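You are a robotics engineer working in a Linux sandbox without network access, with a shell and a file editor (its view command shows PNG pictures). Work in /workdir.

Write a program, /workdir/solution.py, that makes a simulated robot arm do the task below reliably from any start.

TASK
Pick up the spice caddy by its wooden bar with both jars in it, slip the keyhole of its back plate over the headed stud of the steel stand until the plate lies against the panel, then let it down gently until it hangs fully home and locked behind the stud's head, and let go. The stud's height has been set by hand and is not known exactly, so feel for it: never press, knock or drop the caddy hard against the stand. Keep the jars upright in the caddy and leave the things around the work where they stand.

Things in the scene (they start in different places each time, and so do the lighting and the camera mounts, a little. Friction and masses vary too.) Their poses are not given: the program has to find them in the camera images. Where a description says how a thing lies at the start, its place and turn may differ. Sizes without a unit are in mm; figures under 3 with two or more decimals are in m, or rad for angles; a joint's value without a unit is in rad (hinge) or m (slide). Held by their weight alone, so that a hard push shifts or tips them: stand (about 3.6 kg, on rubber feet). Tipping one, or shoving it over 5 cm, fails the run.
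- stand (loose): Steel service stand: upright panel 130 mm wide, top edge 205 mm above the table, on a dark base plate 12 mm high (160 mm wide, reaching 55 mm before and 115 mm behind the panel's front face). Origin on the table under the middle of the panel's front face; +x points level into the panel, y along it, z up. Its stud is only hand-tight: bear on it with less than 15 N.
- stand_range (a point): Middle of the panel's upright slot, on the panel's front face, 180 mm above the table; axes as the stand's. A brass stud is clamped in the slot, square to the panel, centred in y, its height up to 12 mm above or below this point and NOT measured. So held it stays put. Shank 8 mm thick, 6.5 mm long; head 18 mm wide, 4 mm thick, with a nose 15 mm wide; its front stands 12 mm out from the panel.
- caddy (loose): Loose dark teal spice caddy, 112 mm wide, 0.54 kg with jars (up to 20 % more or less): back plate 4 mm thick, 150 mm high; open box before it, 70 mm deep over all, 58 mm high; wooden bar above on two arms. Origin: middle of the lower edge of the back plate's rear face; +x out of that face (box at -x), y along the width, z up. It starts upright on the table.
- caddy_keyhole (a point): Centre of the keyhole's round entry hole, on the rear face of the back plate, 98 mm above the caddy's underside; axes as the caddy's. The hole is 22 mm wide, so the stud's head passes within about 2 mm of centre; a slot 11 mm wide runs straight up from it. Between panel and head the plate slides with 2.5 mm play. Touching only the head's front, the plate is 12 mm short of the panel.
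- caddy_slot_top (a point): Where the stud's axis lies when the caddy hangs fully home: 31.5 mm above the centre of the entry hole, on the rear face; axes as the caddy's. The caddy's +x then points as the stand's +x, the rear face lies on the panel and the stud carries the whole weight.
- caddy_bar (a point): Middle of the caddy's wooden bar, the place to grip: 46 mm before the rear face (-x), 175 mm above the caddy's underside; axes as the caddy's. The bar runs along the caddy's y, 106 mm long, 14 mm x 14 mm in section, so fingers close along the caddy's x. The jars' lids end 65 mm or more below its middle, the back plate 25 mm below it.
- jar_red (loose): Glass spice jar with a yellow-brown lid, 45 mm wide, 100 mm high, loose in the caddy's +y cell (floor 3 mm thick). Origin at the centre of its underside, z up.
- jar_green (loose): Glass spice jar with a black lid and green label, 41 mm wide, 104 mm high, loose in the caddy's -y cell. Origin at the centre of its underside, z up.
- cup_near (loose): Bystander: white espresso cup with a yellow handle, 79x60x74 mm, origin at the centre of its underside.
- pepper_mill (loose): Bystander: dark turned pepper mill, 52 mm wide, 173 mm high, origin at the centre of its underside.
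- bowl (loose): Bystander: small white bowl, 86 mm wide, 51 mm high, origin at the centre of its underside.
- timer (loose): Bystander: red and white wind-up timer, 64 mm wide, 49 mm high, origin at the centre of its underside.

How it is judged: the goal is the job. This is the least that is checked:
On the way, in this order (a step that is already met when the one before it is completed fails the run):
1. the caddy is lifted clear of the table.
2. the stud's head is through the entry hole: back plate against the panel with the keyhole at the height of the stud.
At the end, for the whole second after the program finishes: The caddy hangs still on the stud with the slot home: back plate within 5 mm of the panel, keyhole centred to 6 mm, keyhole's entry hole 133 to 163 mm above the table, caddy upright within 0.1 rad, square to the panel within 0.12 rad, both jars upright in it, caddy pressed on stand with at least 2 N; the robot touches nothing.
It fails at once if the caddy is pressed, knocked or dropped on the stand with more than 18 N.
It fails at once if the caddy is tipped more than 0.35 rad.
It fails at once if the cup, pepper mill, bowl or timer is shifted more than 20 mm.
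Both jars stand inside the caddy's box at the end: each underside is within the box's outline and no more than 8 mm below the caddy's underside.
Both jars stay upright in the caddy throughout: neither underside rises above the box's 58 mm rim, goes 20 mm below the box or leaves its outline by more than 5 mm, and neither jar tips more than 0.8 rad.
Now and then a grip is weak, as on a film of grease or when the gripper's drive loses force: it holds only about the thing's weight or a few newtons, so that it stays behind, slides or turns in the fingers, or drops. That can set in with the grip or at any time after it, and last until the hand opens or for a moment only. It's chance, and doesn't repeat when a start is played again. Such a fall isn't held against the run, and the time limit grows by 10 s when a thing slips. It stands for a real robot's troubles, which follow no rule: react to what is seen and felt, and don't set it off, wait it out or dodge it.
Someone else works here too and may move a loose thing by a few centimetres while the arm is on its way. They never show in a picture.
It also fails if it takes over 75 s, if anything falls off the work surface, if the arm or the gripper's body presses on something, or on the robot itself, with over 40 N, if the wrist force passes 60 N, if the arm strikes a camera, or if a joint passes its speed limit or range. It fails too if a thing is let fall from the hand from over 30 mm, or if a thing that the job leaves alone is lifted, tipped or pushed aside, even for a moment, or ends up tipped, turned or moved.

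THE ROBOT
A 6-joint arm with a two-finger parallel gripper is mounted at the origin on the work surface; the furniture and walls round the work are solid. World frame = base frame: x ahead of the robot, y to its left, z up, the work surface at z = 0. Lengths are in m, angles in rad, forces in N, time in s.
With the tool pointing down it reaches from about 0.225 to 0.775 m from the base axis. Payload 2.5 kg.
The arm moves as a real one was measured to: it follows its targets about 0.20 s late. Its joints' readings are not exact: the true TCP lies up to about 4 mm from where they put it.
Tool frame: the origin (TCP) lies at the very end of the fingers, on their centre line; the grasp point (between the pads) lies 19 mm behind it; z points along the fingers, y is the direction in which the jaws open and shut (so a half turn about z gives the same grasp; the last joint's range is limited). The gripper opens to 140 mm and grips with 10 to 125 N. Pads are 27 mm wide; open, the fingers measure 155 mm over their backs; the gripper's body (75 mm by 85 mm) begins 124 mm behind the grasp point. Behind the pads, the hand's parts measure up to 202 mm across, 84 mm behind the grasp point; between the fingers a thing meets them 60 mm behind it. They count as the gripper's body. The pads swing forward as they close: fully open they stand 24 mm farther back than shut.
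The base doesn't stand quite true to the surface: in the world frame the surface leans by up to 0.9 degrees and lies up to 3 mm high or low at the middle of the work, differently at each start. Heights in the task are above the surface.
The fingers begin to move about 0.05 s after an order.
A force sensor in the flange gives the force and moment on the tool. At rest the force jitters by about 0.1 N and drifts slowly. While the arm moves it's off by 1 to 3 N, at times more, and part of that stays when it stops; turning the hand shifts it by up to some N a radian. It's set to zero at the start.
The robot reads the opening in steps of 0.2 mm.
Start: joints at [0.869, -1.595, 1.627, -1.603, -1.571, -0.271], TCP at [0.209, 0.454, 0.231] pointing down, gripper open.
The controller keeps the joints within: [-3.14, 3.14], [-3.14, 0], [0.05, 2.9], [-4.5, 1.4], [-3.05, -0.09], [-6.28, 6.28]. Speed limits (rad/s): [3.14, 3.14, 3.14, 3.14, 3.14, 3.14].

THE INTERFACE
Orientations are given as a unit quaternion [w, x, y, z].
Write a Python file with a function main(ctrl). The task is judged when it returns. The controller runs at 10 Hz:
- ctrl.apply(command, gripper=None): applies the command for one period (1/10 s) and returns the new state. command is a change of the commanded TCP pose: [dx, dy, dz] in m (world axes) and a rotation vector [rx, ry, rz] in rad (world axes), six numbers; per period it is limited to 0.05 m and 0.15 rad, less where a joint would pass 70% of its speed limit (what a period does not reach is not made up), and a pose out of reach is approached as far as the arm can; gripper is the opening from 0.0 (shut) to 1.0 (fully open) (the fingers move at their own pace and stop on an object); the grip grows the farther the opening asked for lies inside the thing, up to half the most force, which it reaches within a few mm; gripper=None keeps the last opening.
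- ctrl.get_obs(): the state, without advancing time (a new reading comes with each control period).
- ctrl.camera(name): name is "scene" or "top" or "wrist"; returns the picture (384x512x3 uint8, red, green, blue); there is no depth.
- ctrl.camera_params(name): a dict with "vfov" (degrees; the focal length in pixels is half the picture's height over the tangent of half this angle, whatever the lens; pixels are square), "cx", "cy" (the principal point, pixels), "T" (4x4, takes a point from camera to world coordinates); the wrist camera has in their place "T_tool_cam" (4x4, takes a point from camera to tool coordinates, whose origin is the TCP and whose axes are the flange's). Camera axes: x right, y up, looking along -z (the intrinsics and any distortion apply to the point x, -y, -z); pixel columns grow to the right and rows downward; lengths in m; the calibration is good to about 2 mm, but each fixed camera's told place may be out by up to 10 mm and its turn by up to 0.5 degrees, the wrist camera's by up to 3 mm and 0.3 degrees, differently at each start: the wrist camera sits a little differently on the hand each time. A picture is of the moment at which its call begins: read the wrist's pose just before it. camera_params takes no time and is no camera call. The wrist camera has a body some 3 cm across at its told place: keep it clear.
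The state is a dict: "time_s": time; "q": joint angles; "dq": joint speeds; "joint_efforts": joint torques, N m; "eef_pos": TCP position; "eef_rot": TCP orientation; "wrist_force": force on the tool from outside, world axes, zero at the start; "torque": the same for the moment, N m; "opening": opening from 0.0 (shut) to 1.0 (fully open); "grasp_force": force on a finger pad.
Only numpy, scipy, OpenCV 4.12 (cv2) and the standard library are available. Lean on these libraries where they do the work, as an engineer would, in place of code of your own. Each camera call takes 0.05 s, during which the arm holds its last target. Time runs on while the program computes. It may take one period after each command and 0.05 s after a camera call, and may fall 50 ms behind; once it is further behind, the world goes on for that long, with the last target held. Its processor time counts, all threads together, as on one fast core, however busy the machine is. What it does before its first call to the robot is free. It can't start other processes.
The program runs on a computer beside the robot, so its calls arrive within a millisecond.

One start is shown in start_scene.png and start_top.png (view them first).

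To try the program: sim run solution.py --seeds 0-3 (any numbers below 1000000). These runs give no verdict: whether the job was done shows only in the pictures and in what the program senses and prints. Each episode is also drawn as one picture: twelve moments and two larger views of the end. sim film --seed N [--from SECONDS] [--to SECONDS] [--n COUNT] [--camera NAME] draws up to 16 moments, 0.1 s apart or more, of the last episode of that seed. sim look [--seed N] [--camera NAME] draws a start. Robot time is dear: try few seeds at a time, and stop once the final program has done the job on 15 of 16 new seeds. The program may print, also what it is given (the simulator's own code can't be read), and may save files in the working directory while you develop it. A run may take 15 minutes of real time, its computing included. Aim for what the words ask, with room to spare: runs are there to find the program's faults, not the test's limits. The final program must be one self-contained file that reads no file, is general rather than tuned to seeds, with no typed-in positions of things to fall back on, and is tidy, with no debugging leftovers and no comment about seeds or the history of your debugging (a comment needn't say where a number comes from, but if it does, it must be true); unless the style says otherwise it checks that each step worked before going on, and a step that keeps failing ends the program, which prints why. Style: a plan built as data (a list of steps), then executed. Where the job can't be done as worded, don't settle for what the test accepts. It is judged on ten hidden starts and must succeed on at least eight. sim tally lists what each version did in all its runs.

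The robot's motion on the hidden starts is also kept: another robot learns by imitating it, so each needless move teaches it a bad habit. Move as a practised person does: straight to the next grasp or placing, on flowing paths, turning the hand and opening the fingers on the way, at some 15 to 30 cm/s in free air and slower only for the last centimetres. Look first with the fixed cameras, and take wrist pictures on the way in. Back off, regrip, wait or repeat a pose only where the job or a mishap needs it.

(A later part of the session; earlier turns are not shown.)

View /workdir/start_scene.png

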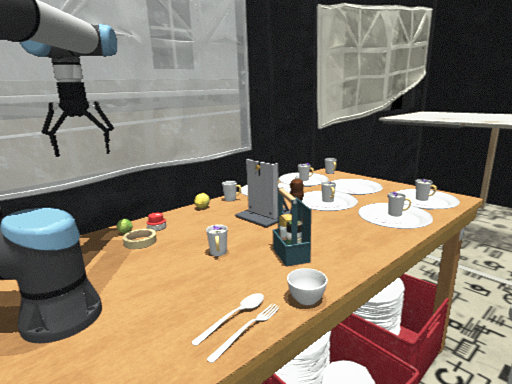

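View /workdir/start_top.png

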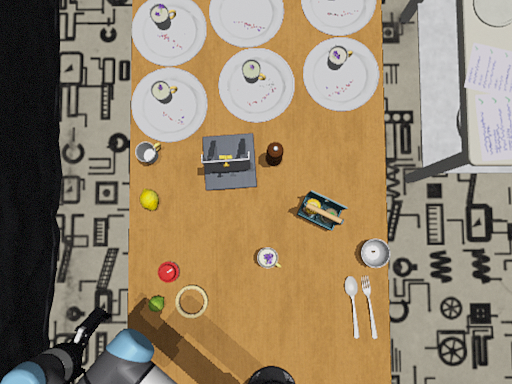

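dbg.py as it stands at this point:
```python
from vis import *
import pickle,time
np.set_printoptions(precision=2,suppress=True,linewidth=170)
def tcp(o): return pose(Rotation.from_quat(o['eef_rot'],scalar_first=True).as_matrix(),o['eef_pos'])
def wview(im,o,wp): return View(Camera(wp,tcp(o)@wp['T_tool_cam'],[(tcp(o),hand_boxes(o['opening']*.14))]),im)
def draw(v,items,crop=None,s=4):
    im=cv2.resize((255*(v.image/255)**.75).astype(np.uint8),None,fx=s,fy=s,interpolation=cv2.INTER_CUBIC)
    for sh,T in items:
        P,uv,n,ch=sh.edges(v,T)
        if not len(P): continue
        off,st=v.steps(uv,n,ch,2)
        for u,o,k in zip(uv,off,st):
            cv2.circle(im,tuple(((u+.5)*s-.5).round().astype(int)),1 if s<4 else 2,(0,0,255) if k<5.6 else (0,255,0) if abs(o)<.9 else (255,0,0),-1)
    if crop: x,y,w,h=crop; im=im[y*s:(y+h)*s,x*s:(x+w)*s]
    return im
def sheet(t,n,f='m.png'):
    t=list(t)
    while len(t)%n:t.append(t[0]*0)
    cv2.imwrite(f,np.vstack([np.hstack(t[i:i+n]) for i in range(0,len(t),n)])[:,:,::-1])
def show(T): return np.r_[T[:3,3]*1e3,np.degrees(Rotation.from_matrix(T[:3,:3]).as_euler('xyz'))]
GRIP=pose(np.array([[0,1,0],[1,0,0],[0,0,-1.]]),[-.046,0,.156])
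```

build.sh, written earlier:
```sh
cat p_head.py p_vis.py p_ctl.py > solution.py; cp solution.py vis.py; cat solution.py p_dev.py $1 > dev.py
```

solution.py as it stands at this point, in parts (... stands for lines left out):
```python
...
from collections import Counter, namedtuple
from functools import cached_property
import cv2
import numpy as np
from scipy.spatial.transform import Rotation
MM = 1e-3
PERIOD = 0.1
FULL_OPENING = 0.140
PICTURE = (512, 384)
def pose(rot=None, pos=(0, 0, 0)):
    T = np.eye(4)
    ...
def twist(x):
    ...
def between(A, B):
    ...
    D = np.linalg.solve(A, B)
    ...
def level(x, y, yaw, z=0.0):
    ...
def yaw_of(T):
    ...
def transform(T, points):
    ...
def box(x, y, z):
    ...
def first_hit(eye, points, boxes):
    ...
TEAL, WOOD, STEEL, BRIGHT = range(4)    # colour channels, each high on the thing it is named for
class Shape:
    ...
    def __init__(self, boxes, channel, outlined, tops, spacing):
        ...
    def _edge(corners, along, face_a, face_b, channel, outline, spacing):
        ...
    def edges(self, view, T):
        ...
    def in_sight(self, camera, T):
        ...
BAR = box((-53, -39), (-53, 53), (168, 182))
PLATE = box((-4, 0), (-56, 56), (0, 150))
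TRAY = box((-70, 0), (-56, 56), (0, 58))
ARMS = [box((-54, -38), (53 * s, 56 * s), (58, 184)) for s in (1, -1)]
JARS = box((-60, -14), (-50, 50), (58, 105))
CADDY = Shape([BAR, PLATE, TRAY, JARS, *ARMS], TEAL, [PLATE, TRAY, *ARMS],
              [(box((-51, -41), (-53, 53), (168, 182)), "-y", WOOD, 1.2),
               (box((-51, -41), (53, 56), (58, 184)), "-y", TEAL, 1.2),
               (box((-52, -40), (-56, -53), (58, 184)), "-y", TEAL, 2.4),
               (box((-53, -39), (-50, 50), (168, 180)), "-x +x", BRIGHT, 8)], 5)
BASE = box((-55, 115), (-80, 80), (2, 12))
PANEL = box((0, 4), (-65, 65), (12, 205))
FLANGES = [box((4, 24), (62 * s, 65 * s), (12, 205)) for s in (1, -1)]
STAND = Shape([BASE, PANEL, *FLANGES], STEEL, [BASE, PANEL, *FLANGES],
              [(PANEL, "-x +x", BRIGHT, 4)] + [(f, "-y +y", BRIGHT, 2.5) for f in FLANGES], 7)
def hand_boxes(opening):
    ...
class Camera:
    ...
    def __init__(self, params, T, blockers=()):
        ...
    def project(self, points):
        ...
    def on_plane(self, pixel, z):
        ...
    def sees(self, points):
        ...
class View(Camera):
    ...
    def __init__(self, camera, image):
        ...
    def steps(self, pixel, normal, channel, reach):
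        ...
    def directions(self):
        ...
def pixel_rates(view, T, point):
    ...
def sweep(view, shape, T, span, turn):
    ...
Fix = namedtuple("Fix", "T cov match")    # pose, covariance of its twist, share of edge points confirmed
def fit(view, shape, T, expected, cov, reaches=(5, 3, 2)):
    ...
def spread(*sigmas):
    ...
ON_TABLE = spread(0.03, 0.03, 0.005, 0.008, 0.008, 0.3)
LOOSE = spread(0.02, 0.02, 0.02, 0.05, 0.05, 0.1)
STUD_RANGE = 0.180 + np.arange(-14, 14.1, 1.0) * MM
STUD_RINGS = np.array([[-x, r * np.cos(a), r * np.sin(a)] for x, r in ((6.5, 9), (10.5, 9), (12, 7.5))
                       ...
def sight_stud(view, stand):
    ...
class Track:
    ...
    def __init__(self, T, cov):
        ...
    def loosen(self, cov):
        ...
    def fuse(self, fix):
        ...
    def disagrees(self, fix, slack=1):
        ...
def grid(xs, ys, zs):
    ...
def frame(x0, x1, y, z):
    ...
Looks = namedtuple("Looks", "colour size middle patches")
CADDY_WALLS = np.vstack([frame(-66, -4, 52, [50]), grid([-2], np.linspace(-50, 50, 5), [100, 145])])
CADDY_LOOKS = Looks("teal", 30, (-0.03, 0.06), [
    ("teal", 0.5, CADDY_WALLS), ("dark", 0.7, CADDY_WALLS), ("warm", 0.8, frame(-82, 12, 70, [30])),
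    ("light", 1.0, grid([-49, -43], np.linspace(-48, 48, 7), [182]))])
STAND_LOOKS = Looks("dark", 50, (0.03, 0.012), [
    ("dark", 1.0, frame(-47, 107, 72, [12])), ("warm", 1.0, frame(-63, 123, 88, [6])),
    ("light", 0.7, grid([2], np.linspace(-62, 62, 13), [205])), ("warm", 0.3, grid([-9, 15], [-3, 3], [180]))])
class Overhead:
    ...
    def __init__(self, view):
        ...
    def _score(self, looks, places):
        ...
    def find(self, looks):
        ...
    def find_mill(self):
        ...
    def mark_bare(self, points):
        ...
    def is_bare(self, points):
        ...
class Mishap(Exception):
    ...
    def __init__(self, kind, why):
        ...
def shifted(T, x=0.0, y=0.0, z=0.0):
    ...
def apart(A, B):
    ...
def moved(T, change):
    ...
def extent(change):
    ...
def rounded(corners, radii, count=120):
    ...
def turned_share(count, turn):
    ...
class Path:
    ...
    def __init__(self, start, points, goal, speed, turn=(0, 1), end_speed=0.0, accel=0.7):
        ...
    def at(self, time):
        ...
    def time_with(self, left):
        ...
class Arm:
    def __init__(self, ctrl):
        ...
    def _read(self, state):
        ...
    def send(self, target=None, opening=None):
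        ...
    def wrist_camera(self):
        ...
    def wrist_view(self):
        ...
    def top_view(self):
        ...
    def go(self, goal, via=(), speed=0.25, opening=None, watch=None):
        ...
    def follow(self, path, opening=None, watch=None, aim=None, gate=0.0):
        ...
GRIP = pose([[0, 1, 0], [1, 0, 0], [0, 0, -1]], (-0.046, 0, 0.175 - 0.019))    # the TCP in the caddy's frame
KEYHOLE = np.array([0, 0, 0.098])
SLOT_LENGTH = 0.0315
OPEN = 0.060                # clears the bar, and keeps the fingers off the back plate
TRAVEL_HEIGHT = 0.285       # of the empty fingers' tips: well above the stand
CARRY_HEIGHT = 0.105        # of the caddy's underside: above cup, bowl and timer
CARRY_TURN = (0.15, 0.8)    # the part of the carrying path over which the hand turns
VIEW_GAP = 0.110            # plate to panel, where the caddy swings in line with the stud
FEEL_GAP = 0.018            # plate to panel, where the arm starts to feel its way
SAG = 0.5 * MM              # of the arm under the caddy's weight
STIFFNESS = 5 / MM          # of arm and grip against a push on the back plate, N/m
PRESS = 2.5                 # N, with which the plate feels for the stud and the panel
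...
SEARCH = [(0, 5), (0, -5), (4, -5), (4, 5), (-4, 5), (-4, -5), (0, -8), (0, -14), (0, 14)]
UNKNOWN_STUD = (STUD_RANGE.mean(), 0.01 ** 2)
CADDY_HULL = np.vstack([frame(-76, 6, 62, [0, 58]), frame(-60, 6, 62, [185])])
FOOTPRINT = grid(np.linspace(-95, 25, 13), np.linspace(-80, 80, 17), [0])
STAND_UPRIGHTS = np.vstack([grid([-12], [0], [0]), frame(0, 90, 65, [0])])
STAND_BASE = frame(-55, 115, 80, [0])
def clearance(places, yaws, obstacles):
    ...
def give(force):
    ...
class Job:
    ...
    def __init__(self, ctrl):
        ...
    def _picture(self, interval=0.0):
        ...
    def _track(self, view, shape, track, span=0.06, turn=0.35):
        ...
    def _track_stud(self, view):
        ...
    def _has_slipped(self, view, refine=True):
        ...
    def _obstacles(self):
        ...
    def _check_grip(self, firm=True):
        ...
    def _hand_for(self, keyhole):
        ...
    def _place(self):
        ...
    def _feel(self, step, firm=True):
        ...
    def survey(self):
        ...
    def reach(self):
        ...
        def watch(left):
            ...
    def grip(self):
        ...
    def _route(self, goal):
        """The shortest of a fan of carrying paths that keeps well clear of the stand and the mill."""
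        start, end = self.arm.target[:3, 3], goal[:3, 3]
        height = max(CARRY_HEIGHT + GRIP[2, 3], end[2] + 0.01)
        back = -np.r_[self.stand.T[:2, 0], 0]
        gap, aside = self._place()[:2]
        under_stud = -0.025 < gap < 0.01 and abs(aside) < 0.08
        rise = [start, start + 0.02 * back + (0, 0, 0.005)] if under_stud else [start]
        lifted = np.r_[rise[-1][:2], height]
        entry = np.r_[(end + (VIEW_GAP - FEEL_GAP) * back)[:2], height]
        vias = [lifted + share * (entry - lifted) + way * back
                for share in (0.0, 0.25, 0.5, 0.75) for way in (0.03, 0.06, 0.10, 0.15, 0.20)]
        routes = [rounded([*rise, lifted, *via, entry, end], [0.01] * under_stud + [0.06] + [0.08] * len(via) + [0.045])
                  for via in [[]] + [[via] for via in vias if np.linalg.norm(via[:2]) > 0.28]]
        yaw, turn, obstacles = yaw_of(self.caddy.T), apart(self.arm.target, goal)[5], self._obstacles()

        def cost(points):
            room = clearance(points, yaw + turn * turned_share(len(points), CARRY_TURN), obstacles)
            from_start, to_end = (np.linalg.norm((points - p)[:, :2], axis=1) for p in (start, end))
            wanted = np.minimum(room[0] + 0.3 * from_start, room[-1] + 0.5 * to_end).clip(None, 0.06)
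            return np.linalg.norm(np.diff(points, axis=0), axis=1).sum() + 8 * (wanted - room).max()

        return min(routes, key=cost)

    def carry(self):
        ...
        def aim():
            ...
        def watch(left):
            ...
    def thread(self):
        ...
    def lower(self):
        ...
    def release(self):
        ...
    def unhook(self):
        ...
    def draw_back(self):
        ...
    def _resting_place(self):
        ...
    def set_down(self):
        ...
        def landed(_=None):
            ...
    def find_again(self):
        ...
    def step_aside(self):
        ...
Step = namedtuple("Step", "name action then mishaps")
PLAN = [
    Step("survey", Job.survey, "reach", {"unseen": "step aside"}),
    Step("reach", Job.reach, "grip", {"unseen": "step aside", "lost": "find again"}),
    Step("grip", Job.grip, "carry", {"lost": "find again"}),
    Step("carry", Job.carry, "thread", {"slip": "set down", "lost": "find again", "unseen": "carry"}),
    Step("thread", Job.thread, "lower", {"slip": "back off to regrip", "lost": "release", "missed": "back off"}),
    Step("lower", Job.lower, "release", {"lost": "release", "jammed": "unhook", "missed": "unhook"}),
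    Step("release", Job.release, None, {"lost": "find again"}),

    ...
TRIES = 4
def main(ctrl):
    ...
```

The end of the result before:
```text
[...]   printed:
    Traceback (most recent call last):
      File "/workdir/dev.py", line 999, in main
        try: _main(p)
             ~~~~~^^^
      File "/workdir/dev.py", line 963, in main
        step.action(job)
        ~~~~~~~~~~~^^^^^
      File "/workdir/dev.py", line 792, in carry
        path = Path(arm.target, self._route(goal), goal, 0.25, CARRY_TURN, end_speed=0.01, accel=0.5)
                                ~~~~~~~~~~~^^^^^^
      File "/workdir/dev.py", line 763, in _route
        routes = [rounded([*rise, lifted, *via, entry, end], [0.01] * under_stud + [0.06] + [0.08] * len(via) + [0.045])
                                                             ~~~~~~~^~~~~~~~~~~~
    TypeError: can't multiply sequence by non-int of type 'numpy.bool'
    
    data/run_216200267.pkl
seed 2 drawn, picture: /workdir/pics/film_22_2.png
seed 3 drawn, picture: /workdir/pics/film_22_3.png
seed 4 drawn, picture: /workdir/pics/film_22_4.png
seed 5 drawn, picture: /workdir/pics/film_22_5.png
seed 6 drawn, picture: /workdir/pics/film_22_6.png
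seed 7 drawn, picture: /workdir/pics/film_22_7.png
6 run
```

```bash
cd /workdir; sed -i 's/under_stud = -0.025 < gap < 0.01 and abs(aside) < 0.08/under_stud = bool(-0.025 < gap < 0.01 and abs(aside) < 0.08)/' p_job.py; sh build.sh; wc -l p_*.py solution.py; mkdir -p old; mv data/run_2161* data/run_2162* old/; sim run dev.py --seeds 2
```

```text
   432 p_ctl.py
    30 p_dev.py
    20 p_head.py
   422 p_job.py
   142 p_mot.py
   388 p_vis.py
   972 solution.py
  2406 total
seed 2: ran (15.15 s)
  peaks (forces smoothed over 0.04 s; joint_speed as a share of its limit): {'wrist_N': 7.03, 'joint_speed': 0.27}
  printed:
    13.8 s: the caddy hangs home on the stud.
    data/run_216323908.pkl
seed 2 drawn, picture: /workdir/pics/film_23_2.png
1 run
```

```bash
cd /workdir; rm p_ctl.py; sim run dev.py --seeds 3-8 | grep -v drawn
```

```text
seed 3: ran (14.35 s)
  peaks (forces smoothed over 0.04 s; joint_speed as a share of its limit): {'wrist_N': 6.53, 'joint_speed': 0.27}; upsets: ['stand was moved 25 mm at 6.0 s']
  printed:
    13.0 s: the caddy hangs home on the stud.
    data/run_216401206.pkl
seed 4: ran (14.25 s)
  peaks (forces smoothed over 0.04 s; joint_speed as a share of its limit): {'wrist_N': 6.71, 'joint_speed': 0.34}
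  printed:
    12.9 s: the caddy hangs home on the stud.
    data/run_216408766.pkl
seed 5: ran (14.35 s)
  peaks (forces smoothed over 0.04 s; joint_speed as a share of its limit): {'wrist_N': 6.38, 'joint_speed': 0.28}
  printed:
    13.0 s: the caddy hangs home on the stud.
    data/run_216402994.pkl
seed 6: ran (14.35 s)
  peaks (forces smoothed over 0.04 s; joint_speed as a share of its limit): {'wrist_N': 6.81, 'joint_speed': 0.27}
  printed:
    13.0 s: the caddy hangs home on the stud.
    data/run_216407415.pkl
seed 7: ran (13.35 s)
  peaks (forces smoothed over 0.04 s; joint_speed as a share of its limit): {'wrist_N': 6.99, 'joint_speed': 0.47}
  printed:
    12.0 s: the caddy hangs home on the stud.
    data/run_216452966.pkl
seed 8: ran (14.4 s)
  peaks (forces smoothed over 0.04 s; joint_speed as a share of its limit): {'wrist_N': 6.27, 'joint_speed': 0.28}
  printed:
    13.1 s: the caddy hangs home on the stud.
    data/run_216489667.pkl
6 run
```

```bash
cd /workdir; cat > summ.py <<'E'
from dbg import *
import sys,glob
for f in sys.argv[1:] or sorted(glob.glob('data/run_*')):
    d=pickle.load(open(f,'rb'));R={}
    for o,a,g,st,j in d['log']:
        if st in('thread','lower') and j['key'] is not None:
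            A=j['stand'][:3,:3];pl=transform(np.linalg.solve(j['stand'],tcp(o)@j['held']),np.array([0,0,.098]))-[0,0,j['stud'][0]]
            R.setdefault(st,[]).append(np.r_[pl*1e3,(o['wrist_force']-j['free'])@A,o['torque']@A]);J=j
    if 'lower' not in R: print(f,'none');continue
    t=np.array(R['thread']);l=np.array(R['lower']);tq=l[1,6:]-t[6,6:];F=l[1,3:6]-t[6,3:6]
    print(f[-13:-4],'stud %.1f'%(J['stud'][0]*1e3),'held',show(GRIP@J['held']).round(1),'preF %.1f'%np.abs(t[4:-3,3:6]).max(),'contact x %.1f'%t[-1,0],'lever %.2f y %.0f'%(tq[1]/-F[0],tq[2]/-F[0]*1e3),'Fx %.1f'%l[:,3].min(),'slideF',l[8:-2,3:6].mean(0).round(1),'home',l[-1,:3].round(1),'Fz %.1f'%l[-1,5],'n',len(t),len(l))
E
python3 summ.py
cat > cal.py <<'E'
from dbg import *
import glob
from collections import defaultdict
# joint linear fit: per-sequence object pose + per-run camera mount + per-edge offsets (mm along the image normal)
def keyof(sh,P,ch):
    ks=[]
    for p,c in zip(P,ch):
        i=np.where((sh.point==p).all(1)&(sh.channel==c))[0][0]
        ks.append((int(c),)+tuple('*' if sh.tangent[i][a] else round(float(p[a])*1e3,1) for a in range(3)))
    return ks
res=defaultdict(list)
for f in sorted(glob.glob('data/run_*')):
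    d=pickle.load(open(f,'rb'));byt={round(o['time_s'],3):j for o,a,g,st,j in d['log']}
    last={st:j for o,a,g,st,j in d['log']}
    for n,o,im,st in d['shots']:
        if n!='wrist':continue
        v=wview(im,o,d['wp']);it=[]
        if st=='reach': it=[('c',CADDY,last['reach']['caddy'])]
        if st=='carry':
            H=tcp(o)@last['carry']['held'];it=[('h',CADDY,H),('s',STAND,last['carry']['stand'])]
        for nm,sh,T in it:
            if nm=='s':v.blockers.append((H,CADDY.boxes))
            if not sh.in_sight(v,T):continue
            fx=fit(v,sh,T,T,spread(.002,.002,.001,.003,.003,.01),(2,2))
            if fx.match<.75:continue
            P,uv,nn,ch=sh.edges(v,fx.T);off,k=v.steps(uv,nn,ch,2)
            for key,o_,k_ in zip(keyof(sh,P,ch),off,k): res[(nm,)+key].append(o_ if k_>6 else np.nan)
for k in sorted(res,key=str):
    r=np.array(res[k])
    if len(r)>40:print(k,len(r),'ok %.2f'%np.mean(~np.isnan(r)),np.nanpercentile(r,[15,50,85]))
E
python3 cal.py
```

```text
215917245 stud 177.3 held [-2.6 -0.4 -0.7  0.   0.2 -0.2] preF 0.8 contact x -0.9 lever 0.37 y -37 Fx -6.7 slideF [-0.  -0.3  0.4] home [ -2.3   0.1 -31.4] Fz 4.4 n 25 24
215920458 stud 180.5 held [-0.8 -0.6 -0.4 -0.1  0.5 -0.4] preF 0.8 contact x -1.1 lever 0.37 y -53 Fx -5.9 slideF [-0.2 -0.3  0.3] home [ -2.4  -0.  -30.5] Fz 4.6 n 25 23
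216323908 stud 184.2 held [-0.8 -0.2 -0.8  0.1  0.5 -0.5] preF 0.6 contact x -1.7 lever 0.32 y -62 Fx -2.3 slideF [-0.1 -0.1  0.3] home [ -2.4  -0.  -31.1] Fz 5.7 n 26 23
216401206 stud 183.4 held [-1.6 -0.8 -0.9 -0.1  0.6 -0.3] preF 0.6 contact x -1.6 lever 0.37 y -52 Fx -4.5 slideF [-0.1  0.1  0.2] home [ -2.6   0.1 -30.9] Fz 5.9 n 25 23
216402994 stud 179.9 held [-0.4 -0.5  0.4  0.   0.3 -0.6] preF 0.6 contact x -2.1 lever 0.42 y -71 Fx -3.6 slideF [-0.1  0.1  0.2] home [ -2.9   0.  -30.8] Fz 5.8 n 24 23
216407415 stud 172.3 held [-0.6 -0.1 -0.4  0.1  0.4 -0.6] preF 0.7 contact x -2.3 lever 0.38 y -62 Fx -4.8 slideF [ 0.1 -0.1  0.1] home [ -3.5   0.  -29.6] Fz 4.0 n 25 21
216408766 stud 189.8 held [-1.6 -0.2 -1.3  0.   0.5 -0.5] preF 0.9 contact x -2.2 lever 0.44 y -56 Fx -3.8 slideF [-0.3  0.2  0.2] home [ -3.1  -0.  -30.2] Fz 7.1 n 25 22
216452966 stud 186.5 held [-1.9  0.1 -0.6  0.1  0.4 -0.2] preF 0.7 contact x -2.2 lever 0.37 y -62 Fx -4.2 slideF [ 0.1  0.1 -0. ] home [ -3.2   0.  -29.8] Fz 3.4 n 25 21
216489667 stud 183.7 held [-1.5 -0.2 -5.2  0.   0.2 -0.6] preF 0.5 contact x -2.7 lever 0.46 y -60 Fx -3.9 slideF [-0.  -0.1  0.1] home [ -3.6  -0.  -31.7] Fz 4.7 n 24 24
('c', 0, '*', -56.0, 184.0) 263 ok 1.00 [-0.22  0.05  0.29]
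('c', 0, '*', -56.0, 58.0) 115 ok 1.00 [-1.52 -1.28 -1.01]
('c', 0, '*', 53.0, 184.0) 382 ok 1.00 [-0.11  0.07  0.32]
('c', 0, '*', 56.0, 0.0) 745 ok 0.99 [-0.3  -0.05  0.05]
('c', 0, -38.0, -53.0, '*') 202 ok 0.96 [-0.2   0.64  1.02]
('c', 0, -4.0, -56.0, '*') 425 ok 0.94 [0.03 0.31 0.49]
('c', 0, -54.0, -56.0, '*') 780 ok 0.96 [-0.22  0.04  0.25]
('c', 0, -70.0, '*', 0.0) 719 ok 1.00 [-0.16  0.02  0.26]
('c', 0, -70.0, '*', 58.0) 308 ok 1.00 [-0.59 -0.49 -0.24]
('c', 0, -70.0, -56.0, '*') 352 ok 1.00 [-0.32  0.08  0.32]
('c', 0, -70.0, 56.0, '*') 154 ok 1.00 [0.06 0.31 0.55]
('c', 0, 0.0, '*', 150.0) 672 ok 1.00 [-0.34 -0.1   0.08]
('c', 0, 0.0, 56.0, '*') 2114 ok 1.00 [-0.07  0.05  0.2 ]
('c', 1, '*', -53.0, 182.0) 269 ok 1.00 [-0.09  0.11  0.46]
('h', 0, '*', -56.0, 184.0) 928 ok 0.94 [-0.12  0.04  0.13]
('h', 0, '*', 53.0, 184.0) 928 ok 1.00 [-0.13 -0.04  0.05]
('h', 0, '*', 56.0, 0.0) 1624 ok 1.00 [-0.11  0.08  0.36]
('h', 0, -38.0, -53.0, '*') 594 ok 0.78 [-0.31  0.13  0.7 ]
('h', 0, -54.0, -56.0, '*') 390 ok 0.00 [nan nan nan]
('h', 0, -70.0, '*', 58.0) 2320 ok 0.98 [-0.83 -0.44 -0.16]
('h', 0, -70.0, 56.0, '*') 1276 ok 1.00 [0.21 0.63 0.97]
('h', 0, 0.0, '*', 150.0) 1856 ok 0.99 [-0.42 -0.12  0.07]
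('h', 0, 0.0, 56.0, '*') 4756 ok 0.98 [-0.21 -0.07  0.1 ]
('h', 1, '*', -53.0, 182.0) 928 ok 1.00 [-0.04  0.08  0.42]
('s', 2, '*', -65.0, 205.0) 89 ok 0.96 [-0.94 -0.63 -0.43]
('s', 2, '*', -80.0, 12.0) 492 ok 0.99 [0.08 0.36 0.68]
('s', 2, '*', -80.0, 2.0) 240 ok 1.00 [-0.14  0.02  0.16]
('s', 2, '*', 62.0, 205.0) 46 ok 1.00 [-0.4  -0.14 -0.01]
('s', 2, '*', 65.0, 205.0) 41 ok 1.00 [-1.26 -0.6  -0.38]
('s', 2, '*', 80.0, 12.0) 740 ok 0.99 [-0.06  0.08  0.33]
('s', 2, '*', 80.0, 2.0) 410 ok 1.00 [-0.05  0.05  0.24]
('s', 2, -55.0, '*', 12.0) 53 ok 0.92 [0.18 0.29 0.44]
('s', 2, -55.0, '*', 2.0) 664 ok 1.00 [0.23 0.57 0.98]
('s', 2, 0.0, -65.0, '*') 769 ok 0.96 [0.09 0.27 0.49]
('s', 2, 0.0, 65.0, '*') 262 ok 1.00 [-0.09  0.12  0.3 ]
('s', 2, 115.0, '*', 12.0) 1228 ok 0.94 [0.01 0.23 0.49]
('s', 2, 24.0, -62.0, '*') 241 ok 0.93 [0.24 0.61 0.95]
('s', 2, 24.0, 62.0, '*') 110 ok 0.94 [-0.07  0.54  1.01]
('s', 2, 24.0, 65.0, '*') 127 ok 0.97 [-0.33 -0.04  0.37]
('s', 2, 4.0, '*', 205.0) 356 ok 0.98 [-0.46 -0.28 -0.13]
('s', 2, 4.0, -65.0, '*') 57 ok 1.00 [-1.1  -0.9  -0.81]
('s', 2, 4.0, 65.0, '*') 43 ok 1.00 [-0.95 -0.85 -0.66]
('s', 3, '*', -62.0, 205.0) 459 ok 0.98 [-0.52  0.04  0.33]
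('s', 3, '*', -65.0, 205.0) 457 ok 0.96 [-1.38 -0.51 -0.17]
('s', 3, '*', 62.0, 205.0) 400 ok 1.00 [-0.49 -0.03  0.3 ]
('s', 3, '*', 65.0, 205.0) 400 ok 0.99 [-0.94 -0.41 -0.11]
('s', 3, 0.0, '*', 205.0) 1726 ok 1.00 [-0.53 -0.32 -0.07]
('s', 3, 4.0, '*', 205.0) 1740 ok 0.96 [-0.4  -0.18  0.03]
numpy/lib/_nanfunctions_impl.py:1406: RuntimeWarning: All-NaN slice encountered
  return _nanquantile_unchecked(
```

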